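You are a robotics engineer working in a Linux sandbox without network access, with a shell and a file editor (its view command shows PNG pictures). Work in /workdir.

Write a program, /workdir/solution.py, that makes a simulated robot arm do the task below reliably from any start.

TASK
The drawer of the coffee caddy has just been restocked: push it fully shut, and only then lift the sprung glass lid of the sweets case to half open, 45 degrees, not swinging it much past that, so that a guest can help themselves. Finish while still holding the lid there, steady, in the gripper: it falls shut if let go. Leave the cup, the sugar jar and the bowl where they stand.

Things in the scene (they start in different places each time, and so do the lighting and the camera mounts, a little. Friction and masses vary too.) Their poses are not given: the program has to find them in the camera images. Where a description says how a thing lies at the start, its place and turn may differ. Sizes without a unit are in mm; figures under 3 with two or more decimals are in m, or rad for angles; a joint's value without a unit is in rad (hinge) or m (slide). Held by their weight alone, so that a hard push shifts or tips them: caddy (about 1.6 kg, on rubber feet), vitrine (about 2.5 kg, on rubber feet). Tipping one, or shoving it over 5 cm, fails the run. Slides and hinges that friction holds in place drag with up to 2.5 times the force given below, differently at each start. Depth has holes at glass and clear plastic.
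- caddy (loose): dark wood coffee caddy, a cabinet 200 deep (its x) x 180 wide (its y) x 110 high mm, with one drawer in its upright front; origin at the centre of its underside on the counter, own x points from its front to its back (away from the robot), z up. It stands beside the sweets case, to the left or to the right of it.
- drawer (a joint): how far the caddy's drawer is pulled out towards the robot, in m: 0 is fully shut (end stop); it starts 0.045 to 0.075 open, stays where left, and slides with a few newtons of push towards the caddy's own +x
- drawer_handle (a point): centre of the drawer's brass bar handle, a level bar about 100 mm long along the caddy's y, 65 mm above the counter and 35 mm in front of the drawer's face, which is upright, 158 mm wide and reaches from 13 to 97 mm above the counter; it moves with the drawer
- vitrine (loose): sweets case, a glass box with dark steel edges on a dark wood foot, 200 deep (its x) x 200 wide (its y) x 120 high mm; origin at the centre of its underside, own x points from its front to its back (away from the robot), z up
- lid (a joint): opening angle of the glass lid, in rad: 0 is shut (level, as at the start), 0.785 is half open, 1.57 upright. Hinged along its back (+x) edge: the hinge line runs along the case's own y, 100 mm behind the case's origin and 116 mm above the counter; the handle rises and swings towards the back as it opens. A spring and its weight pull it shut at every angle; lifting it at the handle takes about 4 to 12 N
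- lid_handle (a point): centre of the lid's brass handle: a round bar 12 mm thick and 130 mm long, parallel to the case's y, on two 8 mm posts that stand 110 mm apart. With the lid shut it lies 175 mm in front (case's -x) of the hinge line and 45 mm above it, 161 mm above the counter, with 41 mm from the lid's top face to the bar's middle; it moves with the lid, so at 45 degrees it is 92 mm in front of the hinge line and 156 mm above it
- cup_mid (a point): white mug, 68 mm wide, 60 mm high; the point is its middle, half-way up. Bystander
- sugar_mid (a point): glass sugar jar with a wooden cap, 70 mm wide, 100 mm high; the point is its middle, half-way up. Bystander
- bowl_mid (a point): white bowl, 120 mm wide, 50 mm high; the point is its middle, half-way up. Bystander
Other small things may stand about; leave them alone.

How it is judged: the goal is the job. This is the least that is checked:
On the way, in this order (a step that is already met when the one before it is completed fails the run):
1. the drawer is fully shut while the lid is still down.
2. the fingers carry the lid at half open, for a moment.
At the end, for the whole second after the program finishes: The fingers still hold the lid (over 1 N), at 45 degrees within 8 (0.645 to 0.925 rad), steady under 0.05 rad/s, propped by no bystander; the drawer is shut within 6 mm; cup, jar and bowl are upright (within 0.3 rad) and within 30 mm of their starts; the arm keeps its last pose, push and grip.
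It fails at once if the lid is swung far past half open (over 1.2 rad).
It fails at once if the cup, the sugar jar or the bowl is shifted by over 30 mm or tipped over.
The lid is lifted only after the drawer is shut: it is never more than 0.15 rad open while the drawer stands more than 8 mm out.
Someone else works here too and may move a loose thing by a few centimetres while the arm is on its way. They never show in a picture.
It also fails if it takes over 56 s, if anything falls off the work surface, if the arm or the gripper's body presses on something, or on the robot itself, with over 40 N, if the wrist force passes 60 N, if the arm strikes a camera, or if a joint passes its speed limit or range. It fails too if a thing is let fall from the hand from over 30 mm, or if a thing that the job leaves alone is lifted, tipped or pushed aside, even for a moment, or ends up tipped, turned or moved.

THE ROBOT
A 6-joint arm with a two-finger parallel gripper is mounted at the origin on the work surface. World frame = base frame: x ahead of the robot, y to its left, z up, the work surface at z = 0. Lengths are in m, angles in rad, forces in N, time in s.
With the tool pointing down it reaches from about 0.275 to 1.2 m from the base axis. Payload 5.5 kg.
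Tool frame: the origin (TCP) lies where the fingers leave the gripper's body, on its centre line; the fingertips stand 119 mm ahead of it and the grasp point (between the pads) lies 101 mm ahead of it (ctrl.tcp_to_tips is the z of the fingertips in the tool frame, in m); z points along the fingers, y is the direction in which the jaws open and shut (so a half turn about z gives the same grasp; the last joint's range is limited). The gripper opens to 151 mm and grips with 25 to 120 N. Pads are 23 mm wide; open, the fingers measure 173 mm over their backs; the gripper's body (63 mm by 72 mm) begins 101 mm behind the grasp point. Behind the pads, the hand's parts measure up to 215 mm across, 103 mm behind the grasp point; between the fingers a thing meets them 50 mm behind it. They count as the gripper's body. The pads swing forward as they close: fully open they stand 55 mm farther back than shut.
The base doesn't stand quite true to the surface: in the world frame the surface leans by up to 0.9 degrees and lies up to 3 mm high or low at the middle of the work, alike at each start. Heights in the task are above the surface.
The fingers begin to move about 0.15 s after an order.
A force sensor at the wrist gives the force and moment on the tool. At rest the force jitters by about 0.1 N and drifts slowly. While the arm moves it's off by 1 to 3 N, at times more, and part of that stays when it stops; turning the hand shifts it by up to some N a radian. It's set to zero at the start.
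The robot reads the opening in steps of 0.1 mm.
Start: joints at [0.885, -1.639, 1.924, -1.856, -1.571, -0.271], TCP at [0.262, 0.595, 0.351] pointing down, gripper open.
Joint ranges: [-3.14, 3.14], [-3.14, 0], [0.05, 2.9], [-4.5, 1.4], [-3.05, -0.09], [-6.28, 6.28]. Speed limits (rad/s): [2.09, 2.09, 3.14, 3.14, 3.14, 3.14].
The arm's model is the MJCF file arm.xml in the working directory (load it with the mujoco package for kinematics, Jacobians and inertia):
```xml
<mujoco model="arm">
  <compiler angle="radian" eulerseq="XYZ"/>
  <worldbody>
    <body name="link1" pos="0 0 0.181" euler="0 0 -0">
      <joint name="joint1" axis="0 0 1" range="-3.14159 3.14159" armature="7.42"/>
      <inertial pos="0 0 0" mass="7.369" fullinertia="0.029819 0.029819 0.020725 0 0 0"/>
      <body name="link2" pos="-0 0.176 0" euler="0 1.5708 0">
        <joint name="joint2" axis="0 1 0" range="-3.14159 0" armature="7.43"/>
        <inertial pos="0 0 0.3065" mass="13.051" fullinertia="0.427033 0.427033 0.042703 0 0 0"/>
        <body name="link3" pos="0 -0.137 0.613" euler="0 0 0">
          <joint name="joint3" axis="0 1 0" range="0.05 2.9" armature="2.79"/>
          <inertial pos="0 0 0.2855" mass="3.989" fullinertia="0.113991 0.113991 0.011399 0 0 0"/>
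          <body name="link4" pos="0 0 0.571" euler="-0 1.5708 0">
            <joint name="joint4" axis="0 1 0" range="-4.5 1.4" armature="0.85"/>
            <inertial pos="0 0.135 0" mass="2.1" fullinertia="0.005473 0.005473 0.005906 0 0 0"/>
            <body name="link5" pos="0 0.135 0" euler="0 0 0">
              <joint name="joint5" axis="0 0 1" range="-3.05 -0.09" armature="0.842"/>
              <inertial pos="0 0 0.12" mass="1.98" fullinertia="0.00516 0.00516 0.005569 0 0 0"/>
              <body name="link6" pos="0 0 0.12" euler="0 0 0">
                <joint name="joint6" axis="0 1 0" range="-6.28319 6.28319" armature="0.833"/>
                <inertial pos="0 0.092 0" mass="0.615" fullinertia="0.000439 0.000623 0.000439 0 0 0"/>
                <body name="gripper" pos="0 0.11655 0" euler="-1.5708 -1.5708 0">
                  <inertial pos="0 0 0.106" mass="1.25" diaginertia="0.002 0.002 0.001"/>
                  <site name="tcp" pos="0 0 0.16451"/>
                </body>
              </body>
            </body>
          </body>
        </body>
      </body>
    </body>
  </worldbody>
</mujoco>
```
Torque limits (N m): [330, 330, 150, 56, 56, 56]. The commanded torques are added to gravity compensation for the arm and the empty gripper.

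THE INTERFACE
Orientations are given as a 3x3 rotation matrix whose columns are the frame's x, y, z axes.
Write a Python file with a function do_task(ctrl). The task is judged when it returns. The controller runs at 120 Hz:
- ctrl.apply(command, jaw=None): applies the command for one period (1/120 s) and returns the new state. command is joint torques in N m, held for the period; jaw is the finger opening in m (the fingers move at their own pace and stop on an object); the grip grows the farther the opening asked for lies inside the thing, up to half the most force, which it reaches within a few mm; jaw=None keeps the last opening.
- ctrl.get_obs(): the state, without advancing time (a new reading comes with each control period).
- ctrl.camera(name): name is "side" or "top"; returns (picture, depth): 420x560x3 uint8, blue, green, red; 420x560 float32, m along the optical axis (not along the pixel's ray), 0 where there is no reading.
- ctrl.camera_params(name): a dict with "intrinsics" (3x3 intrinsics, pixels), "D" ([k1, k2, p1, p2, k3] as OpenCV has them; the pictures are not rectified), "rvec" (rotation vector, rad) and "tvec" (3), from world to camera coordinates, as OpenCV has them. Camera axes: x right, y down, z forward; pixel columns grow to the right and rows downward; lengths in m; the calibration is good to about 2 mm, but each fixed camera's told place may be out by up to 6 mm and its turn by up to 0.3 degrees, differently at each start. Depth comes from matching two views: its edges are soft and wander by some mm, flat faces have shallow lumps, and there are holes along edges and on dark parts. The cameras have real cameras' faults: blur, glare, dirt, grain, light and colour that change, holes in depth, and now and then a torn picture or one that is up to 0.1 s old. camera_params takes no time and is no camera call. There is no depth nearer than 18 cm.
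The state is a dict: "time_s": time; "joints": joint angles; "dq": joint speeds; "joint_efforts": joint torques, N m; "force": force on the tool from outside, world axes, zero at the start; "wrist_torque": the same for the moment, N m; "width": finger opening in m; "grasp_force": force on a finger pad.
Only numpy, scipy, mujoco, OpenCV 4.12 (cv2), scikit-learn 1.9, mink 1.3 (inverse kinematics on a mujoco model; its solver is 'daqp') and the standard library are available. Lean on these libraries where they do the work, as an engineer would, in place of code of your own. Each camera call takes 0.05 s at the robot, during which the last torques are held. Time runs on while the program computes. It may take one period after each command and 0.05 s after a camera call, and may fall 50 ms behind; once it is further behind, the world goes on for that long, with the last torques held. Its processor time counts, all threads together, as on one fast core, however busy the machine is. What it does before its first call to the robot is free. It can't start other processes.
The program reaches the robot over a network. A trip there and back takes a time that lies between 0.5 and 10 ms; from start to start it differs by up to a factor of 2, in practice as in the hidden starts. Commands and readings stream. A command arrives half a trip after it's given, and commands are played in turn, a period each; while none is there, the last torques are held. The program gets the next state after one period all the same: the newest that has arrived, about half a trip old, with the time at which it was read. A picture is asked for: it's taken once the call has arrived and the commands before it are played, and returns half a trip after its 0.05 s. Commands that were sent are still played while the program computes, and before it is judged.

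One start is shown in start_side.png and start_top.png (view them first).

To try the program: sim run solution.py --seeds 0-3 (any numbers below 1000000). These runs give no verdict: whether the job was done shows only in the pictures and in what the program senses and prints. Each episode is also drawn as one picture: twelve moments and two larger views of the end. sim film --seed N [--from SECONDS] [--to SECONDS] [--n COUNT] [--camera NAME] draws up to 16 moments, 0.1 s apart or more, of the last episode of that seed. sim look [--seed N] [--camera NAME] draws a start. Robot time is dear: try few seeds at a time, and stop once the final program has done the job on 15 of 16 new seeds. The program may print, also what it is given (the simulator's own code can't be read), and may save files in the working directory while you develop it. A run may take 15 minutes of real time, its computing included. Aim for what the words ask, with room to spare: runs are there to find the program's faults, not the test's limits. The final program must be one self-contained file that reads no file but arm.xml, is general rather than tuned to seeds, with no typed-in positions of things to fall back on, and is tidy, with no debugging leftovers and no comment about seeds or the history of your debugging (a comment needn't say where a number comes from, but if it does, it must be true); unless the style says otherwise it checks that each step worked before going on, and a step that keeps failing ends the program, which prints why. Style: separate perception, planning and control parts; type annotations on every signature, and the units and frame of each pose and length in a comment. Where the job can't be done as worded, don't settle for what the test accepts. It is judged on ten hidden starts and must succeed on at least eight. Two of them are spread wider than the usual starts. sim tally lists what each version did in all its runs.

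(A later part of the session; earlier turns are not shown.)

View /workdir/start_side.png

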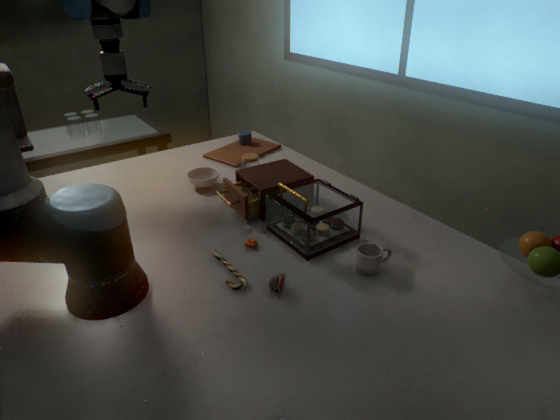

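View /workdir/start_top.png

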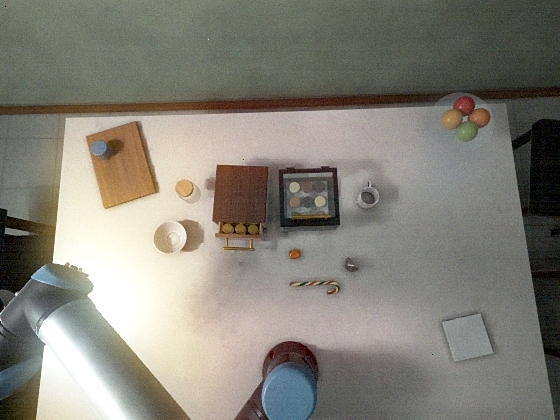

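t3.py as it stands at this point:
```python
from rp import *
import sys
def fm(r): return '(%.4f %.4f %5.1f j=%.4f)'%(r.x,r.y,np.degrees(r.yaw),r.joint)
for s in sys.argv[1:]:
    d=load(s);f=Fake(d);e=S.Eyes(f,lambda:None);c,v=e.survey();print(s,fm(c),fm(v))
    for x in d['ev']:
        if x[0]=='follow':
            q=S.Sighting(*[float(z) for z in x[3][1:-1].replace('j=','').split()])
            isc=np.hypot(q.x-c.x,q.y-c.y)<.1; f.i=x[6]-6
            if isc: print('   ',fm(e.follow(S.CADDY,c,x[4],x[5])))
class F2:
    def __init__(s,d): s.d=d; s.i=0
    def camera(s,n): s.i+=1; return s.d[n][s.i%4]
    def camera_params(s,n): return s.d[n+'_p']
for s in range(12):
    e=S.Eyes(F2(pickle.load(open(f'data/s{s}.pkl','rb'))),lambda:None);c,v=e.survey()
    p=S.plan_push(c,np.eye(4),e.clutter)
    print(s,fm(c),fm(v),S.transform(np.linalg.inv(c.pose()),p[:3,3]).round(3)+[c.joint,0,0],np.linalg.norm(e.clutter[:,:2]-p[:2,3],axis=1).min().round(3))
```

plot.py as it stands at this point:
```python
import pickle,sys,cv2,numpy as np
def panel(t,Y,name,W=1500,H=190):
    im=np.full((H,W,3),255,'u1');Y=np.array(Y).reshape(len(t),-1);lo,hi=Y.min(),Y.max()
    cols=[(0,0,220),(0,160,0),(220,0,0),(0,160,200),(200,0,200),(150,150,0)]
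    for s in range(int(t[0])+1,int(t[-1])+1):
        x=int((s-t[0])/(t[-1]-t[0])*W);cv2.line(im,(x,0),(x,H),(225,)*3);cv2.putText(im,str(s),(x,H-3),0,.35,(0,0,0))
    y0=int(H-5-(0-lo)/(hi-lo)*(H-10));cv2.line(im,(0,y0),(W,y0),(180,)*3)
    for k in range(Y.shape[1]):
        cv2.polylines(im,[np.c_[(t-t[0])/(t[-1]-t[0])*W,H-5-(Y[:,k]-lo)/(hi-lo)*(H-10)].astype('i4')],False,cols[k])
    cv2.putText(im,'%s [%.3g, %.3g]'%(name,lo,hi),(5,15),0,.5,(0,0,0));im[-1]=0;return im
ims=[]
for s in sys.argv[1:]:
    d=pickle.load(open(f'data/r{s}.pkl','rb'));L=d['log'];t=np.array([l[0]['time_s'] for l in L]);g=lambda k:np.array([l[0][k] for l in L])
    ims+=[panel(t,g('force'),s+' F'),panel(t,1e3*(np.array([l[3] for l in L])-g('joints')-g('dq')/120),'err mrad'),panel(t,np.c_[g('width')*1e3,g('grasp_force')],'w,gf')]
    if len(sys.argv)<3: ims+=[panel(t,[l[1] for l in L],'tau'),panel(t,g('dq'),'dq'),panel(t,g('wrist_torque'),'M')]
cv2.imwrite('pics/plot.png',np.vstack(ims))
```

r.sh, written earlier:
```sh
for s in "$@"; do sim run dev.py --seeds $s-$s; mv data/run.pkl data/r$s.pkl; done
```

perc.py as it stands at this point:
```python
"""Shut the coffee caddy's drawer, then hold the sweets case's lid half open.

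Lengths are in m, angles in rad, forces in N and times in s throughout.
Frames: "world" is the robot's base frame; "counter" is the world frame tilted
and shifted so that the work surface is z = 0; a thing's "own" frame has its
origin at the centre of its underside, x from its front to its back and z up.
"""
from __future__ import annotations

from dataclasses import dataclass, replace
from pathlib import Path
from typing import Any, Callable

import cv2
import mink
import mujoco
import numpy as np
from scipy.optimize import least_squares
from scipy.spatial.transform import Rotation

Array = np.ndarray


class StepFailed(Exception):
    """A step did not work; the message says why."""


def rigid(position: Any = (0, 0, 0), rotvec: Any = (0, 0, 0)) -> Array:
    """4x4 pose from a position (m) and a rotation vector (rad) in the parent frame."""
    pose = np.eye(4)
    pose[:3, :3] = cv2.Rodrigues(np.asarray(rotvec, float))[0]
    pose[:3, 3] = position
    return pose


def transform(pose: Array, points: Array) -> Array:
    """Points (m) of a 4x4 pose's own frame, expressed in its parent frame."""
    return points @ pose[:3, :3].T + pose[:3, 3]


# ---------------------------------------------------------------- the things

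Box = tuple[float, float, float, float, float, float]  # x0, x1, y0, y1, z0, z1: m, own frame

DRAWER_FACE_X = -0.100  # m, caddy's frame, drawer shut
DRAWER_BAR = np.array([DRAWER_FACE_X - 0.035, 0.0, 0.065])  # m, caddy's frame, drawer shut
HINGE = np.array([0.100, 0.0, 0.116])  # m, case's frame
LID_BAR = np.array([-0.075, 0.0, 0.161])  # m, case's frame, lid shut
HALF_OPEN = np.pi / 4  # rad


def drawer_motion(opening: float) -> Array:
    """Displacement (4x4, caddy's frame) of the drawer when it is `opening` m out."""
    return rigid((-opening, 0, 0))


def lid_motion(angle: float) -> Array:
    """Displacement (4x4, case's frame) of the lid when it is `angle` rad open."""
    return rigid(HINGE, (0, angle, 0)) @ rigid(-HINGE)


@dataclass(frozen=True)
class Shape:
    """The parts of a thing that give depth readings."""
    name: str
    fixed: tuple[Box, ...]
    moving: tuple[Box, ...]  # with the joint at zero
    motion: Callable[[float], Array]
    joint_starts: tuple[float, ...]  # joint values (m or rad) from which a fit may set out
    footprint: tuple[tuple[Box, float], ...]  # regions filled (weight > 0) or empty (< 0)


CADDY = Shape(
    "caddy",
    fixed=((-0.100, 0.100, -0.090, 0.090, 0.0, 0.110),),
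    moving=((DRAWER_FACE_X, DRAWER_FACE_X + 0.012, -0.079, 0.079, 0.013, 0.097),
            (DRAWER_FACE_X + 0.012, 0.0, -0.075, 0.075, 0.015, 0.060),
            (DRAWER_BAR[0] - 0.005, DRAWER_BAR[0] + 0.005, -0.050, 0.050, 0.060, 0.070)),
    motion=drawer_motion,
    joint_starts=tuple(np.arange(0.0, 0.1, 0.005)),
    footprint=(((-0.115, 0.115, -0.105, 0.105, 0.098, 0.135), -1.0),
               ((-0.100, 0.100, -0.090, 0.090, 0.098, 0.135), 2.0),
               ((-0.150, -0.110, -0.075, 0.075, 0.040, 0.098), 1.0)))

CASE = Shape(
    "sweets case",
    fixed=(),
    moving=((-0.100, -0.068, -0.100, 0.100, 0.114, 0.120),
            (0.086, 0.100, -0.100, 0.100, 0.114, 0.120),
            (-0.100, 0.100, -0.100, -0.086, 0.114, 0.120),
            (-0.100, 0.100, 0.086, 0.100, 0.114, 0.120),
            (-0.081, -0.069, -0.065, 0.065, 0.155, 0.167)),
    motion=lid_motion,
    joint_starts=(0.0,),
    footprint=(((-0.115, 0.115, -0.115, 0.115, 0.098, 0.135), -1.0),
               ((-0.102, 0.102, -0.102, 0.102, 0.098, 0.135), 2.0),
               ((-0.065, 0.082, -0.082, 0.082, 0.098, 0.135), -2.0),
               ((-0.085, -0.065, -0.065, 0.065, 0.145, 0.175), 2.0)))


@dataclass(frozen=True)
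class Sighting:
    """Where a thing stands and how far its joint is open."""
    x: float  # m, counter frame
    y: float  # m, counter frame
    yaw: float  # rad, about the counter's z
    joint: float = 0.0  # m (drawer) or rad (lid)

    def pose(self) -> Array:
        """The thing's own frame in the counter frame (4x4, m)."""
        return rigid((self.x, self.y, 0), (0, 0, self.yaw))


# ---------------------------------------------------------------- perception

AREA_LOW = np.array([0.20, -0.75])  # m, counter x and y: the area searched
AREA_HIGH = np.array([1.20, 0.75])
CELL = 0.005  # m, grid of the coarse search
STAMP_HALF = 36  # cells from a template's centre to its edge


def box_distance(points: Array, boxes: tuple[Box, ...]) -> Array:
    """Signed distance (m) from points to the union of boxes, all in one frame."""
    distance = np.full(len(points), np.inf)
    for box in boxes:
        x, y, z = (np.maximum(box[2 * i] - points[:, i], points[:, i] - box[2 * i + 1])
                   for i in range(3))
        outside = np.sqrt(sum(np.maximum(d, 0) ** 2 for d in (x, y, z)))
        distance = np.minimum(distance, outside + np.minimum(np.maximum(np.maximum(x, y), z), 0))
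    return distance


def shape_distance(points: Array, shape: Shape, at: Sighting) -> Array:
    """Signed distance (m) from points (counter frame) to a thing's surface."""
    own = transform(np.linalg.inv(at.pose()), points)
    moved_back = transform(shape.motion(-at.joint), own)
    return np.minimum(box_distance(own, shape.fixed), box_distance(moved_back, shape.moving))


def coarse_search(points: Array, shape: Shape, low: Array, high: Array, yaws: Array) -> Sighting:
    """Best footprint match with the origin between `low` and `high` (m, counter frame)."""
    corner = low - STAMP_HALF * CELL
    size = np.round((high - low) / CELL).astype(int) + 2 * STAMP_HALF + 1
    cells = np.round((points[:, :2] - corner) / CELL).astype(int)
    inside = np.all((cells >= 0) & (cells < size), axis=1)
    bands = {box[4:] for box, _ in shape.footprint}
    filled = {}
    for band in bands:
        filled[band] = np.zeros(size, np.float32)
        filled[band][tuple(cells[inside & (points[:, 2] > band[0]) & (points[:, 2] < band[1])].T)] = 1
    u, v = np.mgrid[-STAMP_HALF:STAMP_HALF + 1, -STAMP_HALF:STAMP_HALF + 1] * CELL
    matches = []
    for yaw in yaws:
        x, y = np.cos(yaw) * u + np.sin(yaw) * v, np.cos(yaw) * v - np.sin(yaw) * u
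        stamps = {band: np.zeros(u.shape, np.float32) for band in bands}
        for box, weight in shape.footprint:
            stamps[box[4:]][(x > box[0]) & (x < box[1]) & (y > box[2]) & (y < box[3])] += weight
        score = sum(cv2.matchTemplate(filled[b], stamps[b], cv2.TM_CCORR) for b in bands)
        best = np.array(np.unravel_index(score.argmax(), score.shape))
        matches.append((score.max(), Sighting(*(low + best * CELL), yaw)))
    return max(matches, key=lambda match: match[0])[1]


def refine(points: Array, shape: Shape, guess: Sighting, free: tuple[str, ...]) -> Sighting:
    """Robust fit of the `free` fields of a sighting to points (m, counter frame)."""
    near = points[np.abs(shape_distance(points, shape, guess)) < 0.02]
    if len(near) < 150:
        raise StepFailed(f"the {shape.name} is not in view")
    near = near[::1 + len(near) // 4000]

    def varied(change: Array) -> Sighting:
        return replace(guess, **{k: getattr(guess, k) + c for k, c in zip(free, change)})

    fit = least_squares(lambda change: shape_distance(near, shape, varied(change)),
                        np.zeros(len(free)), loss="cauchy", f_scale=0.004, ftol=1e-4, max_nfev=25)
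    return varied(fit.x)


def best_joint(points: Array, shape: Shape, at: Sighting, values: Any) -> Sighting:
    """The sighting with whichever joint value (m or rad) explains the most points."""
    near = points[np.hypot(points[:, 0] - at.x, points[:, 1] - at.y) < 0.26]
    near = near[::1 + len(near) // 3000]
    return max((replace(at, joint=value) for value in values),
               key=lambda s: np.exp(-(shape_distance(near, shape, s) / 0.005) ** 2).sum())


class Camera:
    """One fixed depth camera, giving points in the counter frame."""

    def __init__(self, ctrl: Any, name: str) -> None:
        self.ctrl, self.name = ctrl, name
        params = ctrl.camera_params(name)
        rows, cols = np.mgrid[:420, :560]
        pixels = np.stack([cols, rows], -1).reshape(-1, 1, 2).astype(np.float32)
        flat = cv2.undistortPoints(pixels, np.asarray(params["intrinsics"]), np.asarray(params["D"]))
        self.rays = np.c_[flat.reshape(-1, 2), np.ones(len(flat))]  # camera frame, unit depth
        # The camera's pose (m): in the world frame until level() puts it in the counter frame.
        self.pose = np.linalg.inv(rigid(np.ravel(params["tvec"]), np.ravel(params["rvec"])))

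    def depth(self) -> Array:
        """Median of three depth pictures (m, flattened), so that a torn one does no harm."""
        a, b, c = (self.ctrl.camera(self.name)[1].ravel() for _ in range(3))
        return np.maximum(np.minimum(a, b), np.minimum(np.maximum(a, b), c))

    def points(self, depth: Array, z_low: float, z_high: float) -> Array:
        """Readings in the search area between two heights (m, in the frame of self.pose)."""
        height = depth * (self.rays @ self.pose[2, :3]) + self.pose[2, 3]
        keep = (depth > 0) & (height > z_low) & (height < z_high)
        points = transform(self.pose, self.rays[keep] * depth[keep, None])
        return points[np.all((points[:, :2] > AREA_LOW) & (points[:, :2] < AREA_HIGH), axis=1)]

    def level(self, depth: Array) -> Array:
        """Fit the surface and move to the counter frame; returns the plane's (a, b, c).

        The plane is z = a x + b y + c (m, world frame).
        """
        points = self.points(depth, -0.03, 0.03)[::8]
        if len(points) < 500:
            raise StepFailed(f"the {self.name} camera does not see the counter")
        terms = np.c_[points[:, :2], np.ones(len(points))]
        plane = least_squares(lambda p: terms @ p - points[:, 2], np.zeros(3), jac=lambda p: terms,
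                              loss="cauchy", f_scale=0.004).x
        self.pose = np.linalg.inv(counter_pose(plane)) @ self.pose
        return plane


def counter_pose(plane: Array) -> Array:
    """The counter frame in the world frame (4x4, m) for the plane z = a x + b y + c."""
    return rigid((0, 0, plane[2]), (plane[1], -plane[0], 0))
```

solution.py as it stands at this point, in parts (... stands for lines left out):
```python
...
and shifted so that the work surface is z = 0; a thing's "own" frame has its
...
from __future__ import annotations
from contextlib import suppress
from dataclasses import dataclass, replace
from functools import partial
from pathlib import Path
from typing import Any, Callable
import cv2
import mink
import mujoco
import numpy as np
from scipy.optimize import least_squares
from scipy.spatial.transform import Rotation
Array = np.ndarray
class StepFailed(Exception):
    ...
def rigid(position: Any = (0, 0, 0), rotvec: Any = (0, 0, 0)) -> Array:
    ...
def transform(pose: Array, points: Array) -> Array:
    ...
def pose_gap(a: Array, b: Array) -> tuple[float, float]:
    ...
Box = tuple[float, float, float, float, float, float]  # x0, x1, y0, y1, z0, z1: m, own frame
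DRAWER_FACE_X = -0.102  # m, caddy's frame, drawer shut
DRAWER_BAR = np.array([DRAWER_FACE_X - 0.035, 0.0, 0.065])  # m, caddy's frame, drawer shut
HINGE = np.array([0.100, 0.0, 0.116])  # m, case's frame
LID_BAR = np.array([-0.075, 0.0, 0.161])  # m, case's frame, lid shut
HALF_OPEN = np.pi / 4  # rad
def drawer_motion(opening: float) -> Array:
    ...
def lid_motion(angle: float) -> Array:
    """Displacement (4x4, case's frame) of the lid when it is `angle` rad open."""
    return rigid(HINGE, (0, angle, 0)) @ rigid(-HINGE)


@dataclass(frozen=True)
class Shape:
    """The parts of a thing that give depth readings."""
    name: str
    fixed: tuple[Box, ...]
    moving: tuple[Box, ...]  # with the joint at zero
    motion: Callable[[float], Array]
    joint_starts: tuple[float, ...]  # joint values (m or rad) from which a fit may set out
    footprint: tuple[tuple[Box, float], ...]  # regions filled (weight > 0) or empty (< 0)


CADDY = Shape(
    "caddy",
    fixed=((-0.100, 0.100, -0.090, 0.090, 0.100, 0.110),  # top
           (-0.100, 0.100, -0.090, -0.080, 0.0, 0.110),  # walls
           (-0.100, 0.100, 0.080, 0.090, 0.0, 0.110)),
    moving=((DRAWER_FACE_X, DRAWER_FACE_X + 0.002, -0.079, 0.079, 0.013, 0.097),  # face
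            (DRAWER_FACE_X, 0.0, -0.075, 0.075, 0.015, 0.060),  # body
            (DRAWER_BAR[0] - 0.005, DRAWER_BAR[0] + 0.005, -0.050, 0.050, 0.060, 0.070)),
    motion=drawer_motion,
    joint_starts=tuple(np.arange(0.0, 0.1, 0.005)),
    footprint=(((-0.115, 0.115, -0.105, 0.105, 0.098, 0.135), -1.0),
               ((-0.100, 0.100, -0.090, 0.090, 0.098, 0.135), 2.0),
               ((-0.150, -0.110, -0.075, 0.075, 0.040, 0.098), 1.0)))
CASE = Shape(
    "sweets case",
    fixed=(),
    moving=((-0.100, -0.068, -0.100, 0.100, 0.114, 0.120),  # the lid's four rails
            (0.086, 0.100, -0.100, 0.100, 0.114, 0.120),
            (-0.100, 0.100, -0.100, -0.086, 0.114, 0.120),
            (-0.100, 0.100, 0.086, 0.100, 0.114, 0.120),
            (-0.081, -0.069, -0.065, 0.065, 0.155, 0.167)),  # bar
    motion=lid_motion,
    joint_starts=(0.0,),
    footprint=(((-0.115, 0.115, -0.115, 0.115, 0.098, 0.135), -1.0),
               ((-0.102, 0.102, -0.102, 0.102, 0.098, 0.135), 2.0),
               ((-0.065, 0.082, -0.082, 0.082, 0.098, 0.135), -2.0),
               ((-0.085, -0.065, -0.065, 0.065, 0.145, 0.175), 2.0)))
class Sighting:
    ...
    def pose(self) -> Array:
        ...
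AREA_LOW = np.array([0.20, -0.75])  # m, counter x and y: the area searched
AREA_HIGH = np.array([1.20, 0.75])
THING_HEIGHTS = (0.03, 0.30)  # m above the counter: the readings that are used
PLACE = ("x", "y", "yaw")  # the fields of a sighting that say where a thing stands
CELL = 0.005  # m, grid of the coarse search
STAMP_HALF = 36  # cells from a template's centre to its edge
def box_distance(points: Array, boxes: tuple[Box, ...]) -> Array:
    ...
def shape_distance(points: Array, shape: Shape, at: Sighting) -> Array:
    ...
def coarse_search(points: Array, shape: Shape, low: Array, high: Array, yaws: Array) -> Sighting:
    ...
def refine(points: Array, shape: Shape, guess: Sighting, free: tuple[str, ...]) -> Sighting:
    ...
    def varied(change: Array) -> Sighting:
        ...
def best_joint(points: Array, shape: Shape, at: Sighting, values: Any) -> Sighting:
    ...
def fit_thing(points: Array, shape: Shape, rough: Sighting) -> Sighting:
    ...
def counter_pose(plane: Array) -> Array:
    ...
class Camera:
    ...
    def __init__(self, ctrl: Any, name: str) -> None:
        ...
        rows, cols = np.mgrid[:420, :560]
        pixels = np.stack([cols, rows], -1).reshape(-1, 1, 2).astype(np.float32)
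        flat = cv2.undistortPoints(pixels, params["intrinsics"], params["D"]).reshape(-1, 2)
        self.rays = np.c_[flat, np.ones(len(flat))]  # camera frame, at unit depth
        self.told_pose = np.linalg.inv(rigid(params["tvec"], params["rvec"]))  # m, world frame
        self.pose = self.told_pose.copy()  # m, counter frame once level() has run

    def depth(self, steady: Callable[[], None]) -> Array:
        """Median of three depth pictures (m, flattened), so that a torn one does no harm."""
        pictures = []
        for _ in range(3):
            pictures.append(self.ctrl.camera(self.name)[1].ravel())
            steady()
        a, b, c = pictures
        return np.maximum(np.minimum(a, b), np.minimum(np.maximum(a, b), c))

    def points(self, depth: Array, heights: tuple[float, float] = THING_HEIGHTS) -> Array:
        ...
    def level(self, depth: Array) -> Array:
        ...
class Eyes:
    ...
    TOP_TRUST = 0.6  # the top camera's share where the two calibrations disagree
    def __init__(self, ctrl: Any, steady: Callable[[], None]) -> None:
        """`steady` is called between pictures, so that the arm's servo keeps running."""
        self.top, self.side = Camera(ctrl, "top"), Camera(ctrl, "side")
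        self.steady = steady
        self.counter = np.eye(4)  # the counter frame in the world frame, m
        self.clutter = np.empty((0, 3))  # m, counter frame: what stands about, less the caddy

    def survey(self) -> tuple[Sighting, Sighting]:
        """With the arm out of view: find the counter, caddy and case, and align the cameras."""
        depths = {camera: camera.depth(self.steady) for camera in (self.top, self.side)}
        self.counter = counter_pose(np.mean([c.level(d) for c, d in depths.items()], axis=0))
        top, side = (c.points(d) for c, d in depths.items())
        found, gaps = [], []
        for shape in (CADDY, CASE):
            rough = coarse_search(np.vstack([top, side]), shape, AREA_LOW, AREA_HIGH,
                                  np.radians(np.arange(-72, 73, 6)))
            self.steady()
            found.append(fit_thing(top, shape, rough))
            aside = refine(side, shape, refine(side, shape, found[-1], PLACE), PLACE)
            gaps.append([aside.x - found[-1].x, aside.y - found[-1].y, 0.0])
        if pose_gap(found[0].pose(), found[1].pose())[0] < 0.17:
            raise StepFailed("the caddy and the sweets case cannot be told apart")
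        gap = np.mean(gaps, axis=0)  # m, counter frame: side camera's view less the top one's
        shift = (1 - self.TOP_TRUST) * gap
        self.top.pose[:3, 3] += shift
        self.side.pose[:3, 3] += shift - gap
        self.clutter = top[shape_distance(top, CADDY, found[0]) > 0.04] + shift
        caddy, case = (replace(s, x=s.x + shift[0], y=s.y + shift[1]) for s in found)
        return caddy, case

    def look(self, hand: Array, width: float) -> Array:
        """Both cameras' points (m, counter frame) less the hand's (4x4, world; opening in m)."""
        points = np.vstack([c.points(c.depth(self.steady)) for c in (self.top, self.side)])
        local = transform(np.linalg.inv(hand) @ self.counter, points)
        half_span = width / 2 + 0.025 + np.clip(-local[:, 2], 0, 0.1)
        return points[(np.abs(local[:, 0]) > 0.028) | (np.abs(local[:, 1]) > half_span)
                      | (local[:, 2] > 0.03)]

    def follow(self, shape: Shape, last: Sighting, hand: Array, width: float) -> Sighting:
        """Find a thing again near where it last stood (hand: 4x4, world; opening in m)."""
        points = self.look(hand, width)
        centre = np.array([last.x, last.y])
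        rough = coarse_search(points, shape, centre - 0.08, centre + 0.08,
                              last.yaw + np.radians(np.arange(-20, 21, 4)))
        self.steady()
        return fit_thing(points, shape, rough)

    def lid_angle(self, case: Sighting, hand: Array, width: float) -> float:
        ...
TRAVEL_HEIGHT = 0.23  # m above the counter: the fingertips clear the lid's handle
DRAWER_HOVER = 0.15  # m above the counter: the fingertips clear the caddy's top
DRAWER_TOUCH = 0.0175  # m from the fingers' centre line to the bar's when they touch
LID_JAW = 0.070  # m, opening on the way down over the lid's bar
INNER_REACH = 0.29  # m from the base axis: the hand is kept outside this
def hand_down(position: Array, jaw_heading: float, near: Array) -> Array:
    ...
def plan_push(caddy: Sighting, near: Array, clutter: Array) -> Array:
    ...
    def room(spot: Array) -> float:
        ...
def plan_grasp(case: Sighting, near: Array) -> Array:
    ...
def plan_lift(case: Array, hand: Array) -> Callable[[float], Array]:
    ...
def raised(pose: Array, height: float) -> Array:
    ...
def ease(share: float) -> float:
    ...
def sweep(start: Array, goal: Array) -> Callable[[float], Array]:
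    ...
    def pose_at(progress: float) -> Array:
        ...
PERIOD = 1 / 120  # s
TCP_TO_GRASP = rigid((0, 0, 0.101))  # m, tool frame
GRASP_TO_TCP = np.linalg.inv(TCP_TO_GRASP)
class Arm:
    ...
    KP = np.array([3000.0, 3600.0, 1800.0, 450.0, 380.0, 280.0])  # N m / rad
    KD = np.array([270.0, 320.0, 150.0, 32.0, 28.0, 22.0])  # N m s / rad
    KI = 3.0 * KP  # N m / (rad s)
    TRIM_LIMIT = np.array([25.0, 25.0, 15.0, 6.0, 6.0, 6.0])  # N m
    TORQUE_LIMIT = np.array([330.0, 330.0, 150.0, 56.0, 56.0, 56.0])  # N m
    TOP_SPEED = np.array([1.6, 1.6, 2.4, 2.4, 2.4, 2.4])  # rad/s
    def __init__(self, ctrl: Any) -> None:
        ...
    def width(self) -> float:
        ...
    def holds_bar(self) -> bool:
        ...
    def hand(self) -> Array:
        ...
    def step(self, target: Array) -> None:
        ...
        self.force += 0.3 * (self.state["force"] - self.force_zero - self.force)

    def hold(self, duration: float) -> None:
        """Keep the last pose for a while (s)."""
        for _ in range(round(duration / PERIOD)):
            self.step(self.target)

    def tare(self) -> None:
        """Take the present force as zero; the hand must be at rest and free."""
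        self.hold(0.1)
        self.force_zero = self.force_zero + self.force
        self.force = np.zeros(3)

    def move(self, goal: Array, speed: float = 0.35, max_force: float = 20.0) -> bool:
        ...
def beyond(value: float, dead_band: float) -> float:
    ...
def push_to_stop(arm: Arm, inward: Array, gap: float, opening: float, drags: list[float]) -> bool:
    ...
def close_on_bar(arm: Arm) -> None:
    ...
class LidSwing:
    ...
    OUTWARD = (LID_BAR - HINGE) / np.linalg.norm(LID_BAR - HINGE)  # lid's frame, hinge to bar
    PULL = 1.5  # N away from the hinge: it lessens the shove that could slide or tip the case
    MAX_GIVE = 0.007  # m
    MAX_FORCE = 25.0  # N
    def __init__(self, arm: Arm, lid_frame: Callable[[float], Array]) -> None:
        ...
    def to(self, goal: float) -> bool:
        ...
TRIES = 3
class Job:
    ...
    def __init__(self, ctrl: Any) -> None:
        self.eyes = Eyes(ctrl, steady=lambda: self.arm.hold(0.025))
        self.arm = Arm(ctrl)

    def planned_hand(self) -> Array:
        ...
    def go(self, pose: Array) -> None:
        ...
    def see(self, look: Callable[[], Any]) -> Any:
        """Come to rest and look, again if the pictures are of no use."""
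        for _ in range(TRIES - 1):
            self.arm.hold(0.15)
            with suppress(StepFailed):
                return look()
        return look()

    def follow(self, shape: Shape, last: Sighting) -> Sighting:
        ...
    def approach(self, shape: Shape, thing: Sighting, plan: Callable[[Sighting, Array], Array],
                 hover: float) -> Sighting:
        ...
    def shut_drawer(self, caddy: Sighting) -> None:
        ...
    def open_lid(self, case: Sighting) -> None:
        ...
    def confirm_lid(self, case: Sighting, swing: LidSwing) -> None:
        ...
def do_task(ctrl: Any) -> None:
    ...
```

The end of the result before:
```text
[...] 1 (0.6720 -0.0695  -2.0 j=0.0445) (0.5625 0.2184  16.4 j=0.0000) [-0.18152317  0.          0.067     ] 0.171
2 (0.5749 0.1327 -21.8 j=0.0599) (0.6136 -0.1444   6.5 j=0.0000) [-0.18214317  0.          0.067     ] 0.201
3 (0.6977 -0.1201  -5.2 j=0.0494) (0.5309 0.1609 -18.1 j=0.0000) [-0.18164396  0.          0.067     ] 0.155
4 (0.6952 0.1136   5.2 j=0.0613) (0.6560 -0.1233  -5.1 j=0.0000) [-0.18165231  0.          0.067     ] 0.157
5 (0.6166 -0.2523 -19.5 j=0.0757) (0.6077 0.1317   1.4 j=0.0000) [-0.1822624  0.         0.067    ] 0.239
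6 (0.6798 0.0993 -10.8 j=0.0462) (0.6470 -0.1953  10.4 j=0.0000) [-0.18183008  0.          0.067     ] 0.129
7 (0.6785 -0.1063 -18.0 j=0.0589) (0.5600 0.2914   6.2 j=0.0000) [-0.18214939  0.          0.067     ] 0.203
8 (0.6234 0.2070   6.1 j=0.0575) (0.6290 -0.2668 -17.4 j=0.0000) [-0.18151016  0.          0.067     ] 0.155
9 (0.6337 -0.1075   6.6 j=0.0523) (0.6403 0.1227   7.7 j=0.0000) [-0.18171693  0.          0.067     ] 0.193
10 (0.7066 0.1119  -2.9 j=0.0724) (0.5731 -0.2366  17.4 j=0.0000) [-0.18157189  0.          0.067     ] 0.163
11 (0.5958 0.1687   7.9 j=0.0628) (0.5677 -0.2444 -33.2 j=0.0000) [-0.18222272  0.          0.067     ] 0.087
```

```bash
cd /workdir; python - <<'E'
s=open('solution.py').read()
a=s.index("    fixed=((-0.100, 0.100, -0.090");b=s.index("    moving=((DRAWER_FACE_X")
s=s[:a]+'''    fixed=((-0.100, 0.100, -0.090, 0.090, 0.108, 0.110),  # top
           (-0.100, 0.100, -0.090, -0.089, 0.0, 0.110),  # sides
           (-0.100, 0.100, 0.089, 0.090, 0.0, 0.110),
           (-0.100, -0.099, -0.090, 0.090, 0.098, 0.110),  # the front, around the drawer
           (-0.100, -0.099, -0.090, -0.080, 0.0, 0.110),
           (-0.100, -0.099, 0.080, 0.090, 0.0, 0.110)),
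'''+s[b:]
s=s.replace('"""The parts of a thing that give depth readings."""','"""The parts of a thing that give depth readings; walls are thin, as only their skin shows."""')
open('solution.py','w').write(s)
E
python t3.py 3 9 11
```

```text
3 (0.6977 -0.1164  -4.9 j=0.0491) (0.5312 0.1625 -17.9 j=0.0000)
    (0.6979 -0.1159  -5.1 j=0.0505)
    (0.6987 -0.1161  -5.3 j=0.0509)
    (0.7141 -0.1174  -4.9 j=0.0009)
9 (0.6392 -0.1055   6.9 j=0.0579) (0.6394 0.1240   8.2 j=0.0000)
    (0.6402 -0.1040   7.8 j=0.0595)
    (0.6402 -0.1044   7.7 j=0.0593)
    (0.6384 -0.1043   7.8 j=-0.0005)
11 (0.5967 0.1671   7.3 j=0.0621) (0.5646 -0.2427 -33.9 j=0.0000)
    (0.5964 0.1688   8.4 j=0.0652)
    (0.5969 0.1688   8.1 j=0.0657)
    (0.6127 0.1712   8.0 j=0.0008)
0 (0.6405 0.0600  -9.2 j=0.0723) (0.6078 -0.2431  -9.3 j=0.0000) [-0.18167445  0.          0.067     ] 0.246
1 (0.6720 -0.0663  -1.5 j=0.0445) (0.5626 0.2175  16.4 j=0.0000) [-0.18152974  0.          0.067     ] 0.169
2 (0.5743 0.1323 -21.8 j=0.0594) (0.6137 -0.1444   6.5 j=0.0000) [-0.18159924  0.          0.067     ] 0.202
3 (0.6978 -0.1160  -5.2 j=0.0491) (0.5310 0.1622 -18.1 j=0.0000) [-0.18192698  0.          0.067     ] 0.157
4 (0.6953 0.1137   5.3 j=0.0614) (0.6560 -0.1236  -5.1 j=0.0000) [-0.18155219  0.          0.067     ] 0.157
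5 (0.6165 -0.2511 -19.4 j=0.0752) (0.6076 0.1313   1.4 j=0.0000) [-0.18183302  0.          0.067     ] 0.24
6 (0.6803 0.1007 -10.7 j=0.0463) (0.6475 -0.1935  10.4 j=0.0000) [-0.18166423  0.          0.067     ] 0.129
7 (0.6790 -0.1047 -17.9 j=0.0589) (0.5605 0.2933   6.2 j=0.0000) [-0.18207522  0.          0.067     ] 0.202
8 (0.6231 0.2087   6.4 j=0.0574) (0.6288 -0.2649 -17.4 j=0.0000) [-0.18161151  0.          0.067     ] 0.156
9 (0.6387 -0.1051   6.6 j=0.0575) (0.6400 0.1244   7.7 j=0.0000) [-0.18248905  0.          0.067     ] 0.193
10 (0.7061 0.1093  -3.5 j=0.0719) (0.5732 -0.2359  17.4 j=0.0000) [-0.18209763  0.          0.067     ] 0.164
11 (0.5959 0.1675   7.9 j=0.0626) (0.5678 -0.2442 -33.2 j=0.0000) [-0.18244458  0.          0.067     ] 0.088
```

```bash
cd /workdir; sh r.sh 11 9 4; python plot.py 11 9 4
```

View /workdir/pics/plot.png

```text
seed 11: ran (2.27 s, 0.13 s of it while the program computed)
  peaks (forces smoothed over 0.04 s; joint_speed as a share of its limit): {'wrist_N': 33.08, 'joint_speed': 1.03}
  printed:
    0.1-0.9 survey (0.5963 0.1675 7.8 j=0.0620) (0.5656 -0.2433 -34.2 j=0.0000)
    Stopped: the hand met something on its way.
seed 11 drawn, picture: /workdir/pics/film_17_11.png
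1 run
seed 9: ran (29.97 s, 0.35 s of it while the program computed)
  peaks (forces smoothed over 0.04 s; joint_speed as a share of its limit): {'wrist_N': 7.83, 'joint_speed': 0.66}; upsets: ['vitrine was moved 22 mm at 15.6 s']
  printed:
    0.1-0.9 survey (0.6391 -0.1047 6.5 j=0.0583) (0.6401 0.1242 8.2 j=0.0000)
    4.1-4.6 follow (0.6406 -0.1043 7.7 j=0.0594)
    6.2-6.7 follow (0.6407 -0.1043 8.0 j=0.0595)
    6.7-10.2 push_to_stop True
    11.9-12.4 follow (0.6387 -0.1041 8.0 j=-0.0006)
    The drawer is shut.
    14.4-14.9 follow (0.6397 0.1245 7.9 j=0.0000)
    16.3-16.8 follow (0.6194 0.1131 8.8 j=0.0000)
    18.1-18.6 follow (0.6201 0.1133 8.2 j=0.0000)
    20.0-20.4 follow (0.6203 0.1128 7.9 j=0.0000)
    20.4-23.5 close_on_bar None
    23.5-27.4 to True
    27.6-28.1 lid_angle 0.7667882744298317
    Holding the lid at 44 degrees.
seed 9 drawn, picture: /workdir/pics/film_18_9.png
1 run
seed 4: ran (26.14 s, 0.33 s of it while the program computed)
  peaks (forces smoothed over 0.04 s; joint_speed as a share of its limit): {'wrist_N': 7.24, 'joint_speed': 0.66}
  printed:
    0.2-0.9 survey (0.6954 0.1144 4.9 j=0.0615) (0.6559 -0.1233 -5.3 j=0.0000)
    3.7-4.2 follow (0.6948 0.1128 4.9 j=0.0608)
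    5.8-6.3 follow (0.6946 0.1126 4.9 j=0.0607)
    6.3-10.3 push_to_stop True
    12.0-12.5 follow (0.6885 0.1132 6.2 j=-0.0037)
    The drawer is shut.
    14.3-14.8 follow (0.6556 -0.1225 -5.7 j=0.0000)
    16.2-16.7 follow (0.6545 -0.1221 -4.6 j=0.0000)
    16.7-19.7 close_on_bar None
    19.7-23.6 to True
    23.8-24.3 lid_angle 0.7847961357839209
    Holding the lid at 45 degrees.
seed 4 drawn, picture: /workdir/pics/film_19_4.png
1 run
```

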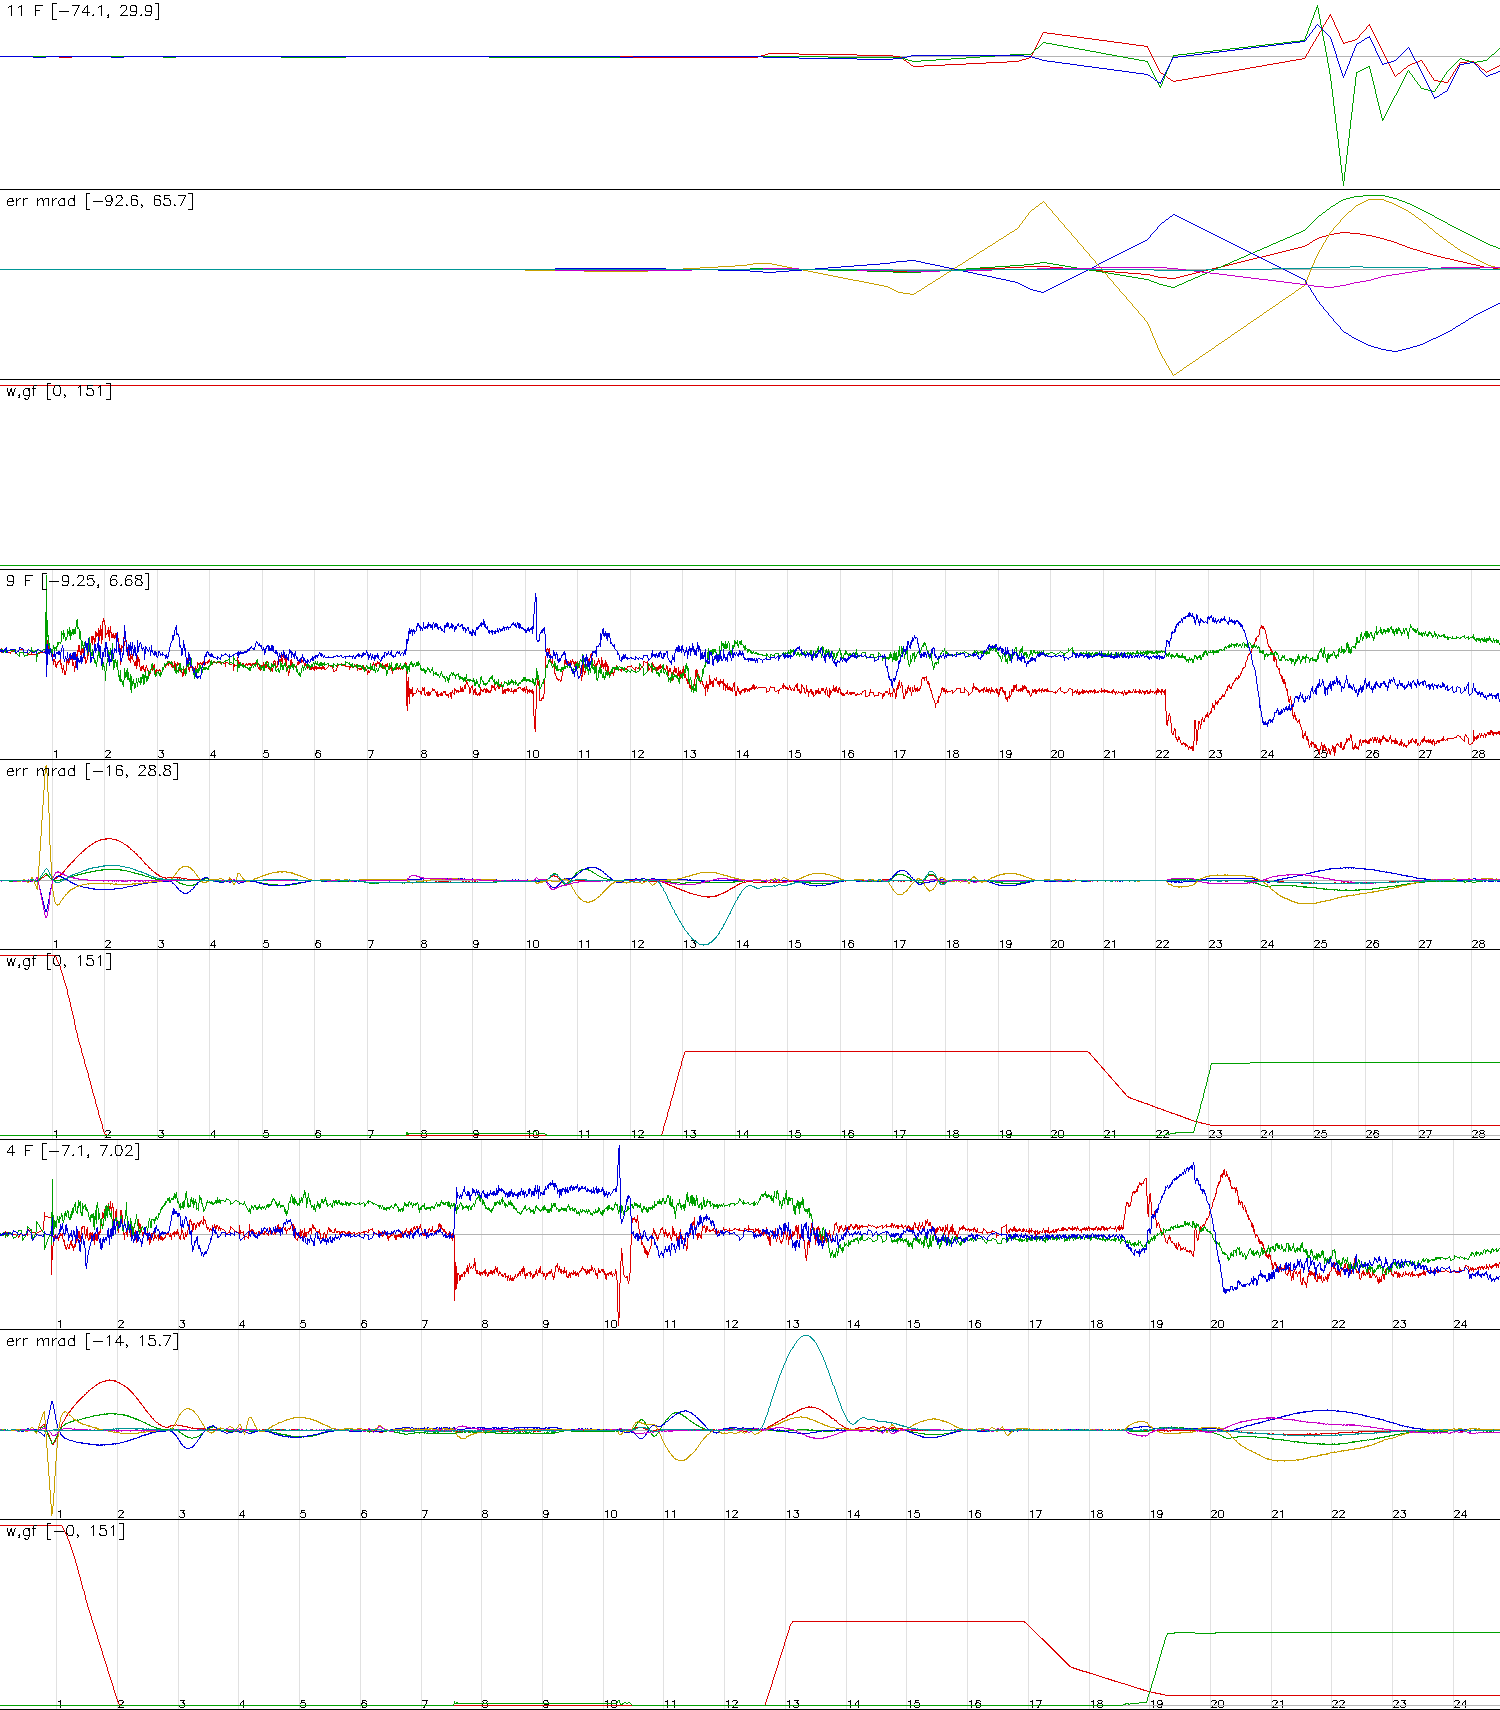

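```bash
cd /workdir; python - <<'E'
s=open('solution.py').read()
def rep(a,b):
    global s
    assert s.count(a)==1,a
    s=s.replace(a,b)
rep('''    def depth(self, steady: Callable[[], None]) -> Array:''','''    def depth(self) -> Array:''')
rep('''        pictures = []
        for _ in range(3):
            pictures.append(self.ctrl.camera(self.name)[1].ravel())
            steady()
        a, b, c = pictures
''','''        a, b, c = (self.ctrl.camera(self.name)[1].ravel() for _ in range(3))
''')
rep('''"""`steady` is called between pictures, so that the arm's servo keeps running."""''','''"""`steady` readies the arm for a spell without commands; it precedes each such spell."""''')
rep('''    def survey(self)''','''    def depths(self) -> dict[Camera, Array]:
        """A fresh depth picture (m) from each camera."""
        depths = {}
        for camera in (self.top, self.side):
            self.steady()
            depths[camera] = camera.depth()
        return depths

    def survey(self)''')
rep("{camera: camera.depth(self.steady) for camera in (self.top, self.side)}","self.depths()")
rep("[c.points(c.depth(self.steady)) for c in (self.top, self.side)]","[c.points(d) for c, d in self.depths().items()]")
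rep('''            self.steady()
            found.append''','''            found.append''')
rep('''        self.steady()
        return fit_thing''','''        return fit_thing''')
rep('''        """Keep the last pose for a while (s)."""
''','''        """Keep the last pose for a while (s)."""
        self.state = self.ctrl.get_obs()
''')
rep('''    def tare(self)''','''    def park(self) -> None:
        """Settle, then leave a torque without feedback, which is safe to hold through a pause."""
        self.hold(0.2)
        self.state = self.ctrl.apply(self.trim, self.jaw)

    def tare(self)''')
rep("steady=lambda: self.arm.hold(0.025)","steady=lambda: self.arm.park()")
rep('''        """Come to rest and look, again if the pictures are of no use."""
        for _ in range(TRIES - 1):
            self.arm.hold(0.15)
            with suppress(StepFailed):
                return look()
        return look()
''','''        """Look, again if the pictures are of no use, and take up the servo afterwards."""
        try:
            for _ in range(TRIES - 1):
                with suppress(StepFailed):
                    return look()
            return look()
        finally:
            self.arm.hold(0.1)
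''')
open('solution.py','w').write(s)
E
sh r.sh 11 6 1; python plot.py 11 6 1
```

View /workdir/pics/plot.png

```text
seed 11: ran (27.47 s, 0.38 s of it while the program computed)
  peaks (forces smoothed over 0.04 s; joint_speed as a share of its limit): {'wrist_N': 6.69, 'joint_speed': 0.58}
  printed:
    0.0-0.6 survey (0.5964 0.1672 8.0 j=0.0628) (0.5657 -0.2434 -32.4 j=0.0000)
    3.7-4.3 follow (0.5966 0.1681 8.3 j=0.0650)
    6.0-6.6 follow (0.5965 0.1686 8.5 j=0.0649)
    6.9-10.8 push_to_stop True
    12.4-13.0 follow (0.5949 0.1681 8.2 j=-0.0008)
    The drawer is shut.
    14.8-15.4 follow (0.5681 -0.2442 -33.7 j=0.0000)
    16.9-17.5 follow (0.5674 -0.2444 -33.6 j=0.0000)
    17.8-20.8 close_on_bar None
    20.8-24.7 to True
    24.7-25.3 lid_angle 0.7654553590615264
    Holding the lid at 44 degrees.
seed 11 drawn, picture: /workdir/pics/film_20_11.png
1 run
seed 6: ran (27.1 s, 0.36 s of it while the program computed)
  peaks (forces smoothed over 0.04 s; joint_speed as a share of its limit): {'wrist_N': 7.2, 'joint_speed': 0.43}
  printed:
    0.0-0.6 survey (0.6797 0.1009 -11.0 j=0.0459) (0.6477 -0.1940 10.0 j=0.0000)
    3.8-4.4 follow (0.6813 0.1003 -10.5 j=0.0477)
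    6.1-6.7 follow (0.6809 0.1007 -10.6 j=0.0473)
    6.9-10.3 push_to_stop True
    11.9-12.5 follow (0.6800 0.1007 -10.7 j=0.0006)
    The drawer is shut.
    14.4-15.0 follow (0.6478 -0.1940 9.1 j=0.0000)
    16.5-17.1 follow (0.6472 -0.1942 9.4 j=0.0000)
    17.4-20.4 close_on_bar None
    20.4-24.3 to True
    24.3-24.9 lid_angle 0.7556282148362408
    Holding the lid at 43 degrees.
seed 6 drawn, picture: /workdir/pics/film_21_6.png
1 run
seed 1: ran (27.22 s, 0.25 s of it while the program computed)
  peaks (forces smoothed over 0.04 s; joint_speed as a share of its limit): {'wrist_N': 8.26, 'joint_speed': 0.65}
  printed:
    0.0-0.6 survey (0.6724 -0.0652 -1.6 j=0.0453) (0.5633 0.2181 16.1 j=0.0000)
    4.0-4.5 follow (0.6726 -0.0654 -1.3 j=0.0470)
    6.3-6.9 follow (0.6724 -0.0654 -1.2 j=0.0459)
    7.1-10.5 push_to_stop True
    12.1-12.7 follow (0.6712 -0.0655 -1.2 j=0.0000)
    The drawer is shut.
    14.6-15.2 follow (0.5629 0.2186 16.3 j=0.0000)
    16.7-17.2 follow (0.5633 0.2185 16.3 j=0.0000)
    17.5-20.6 close_on_bar None
    20.6-24.5 to True
    24.5-25.1 lid_angle 0.7662251949205852
    Holding the lid at 44 degrees.
seed 1 drawn, picture: /workdir/pics/film_22_1.png
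1 run
```

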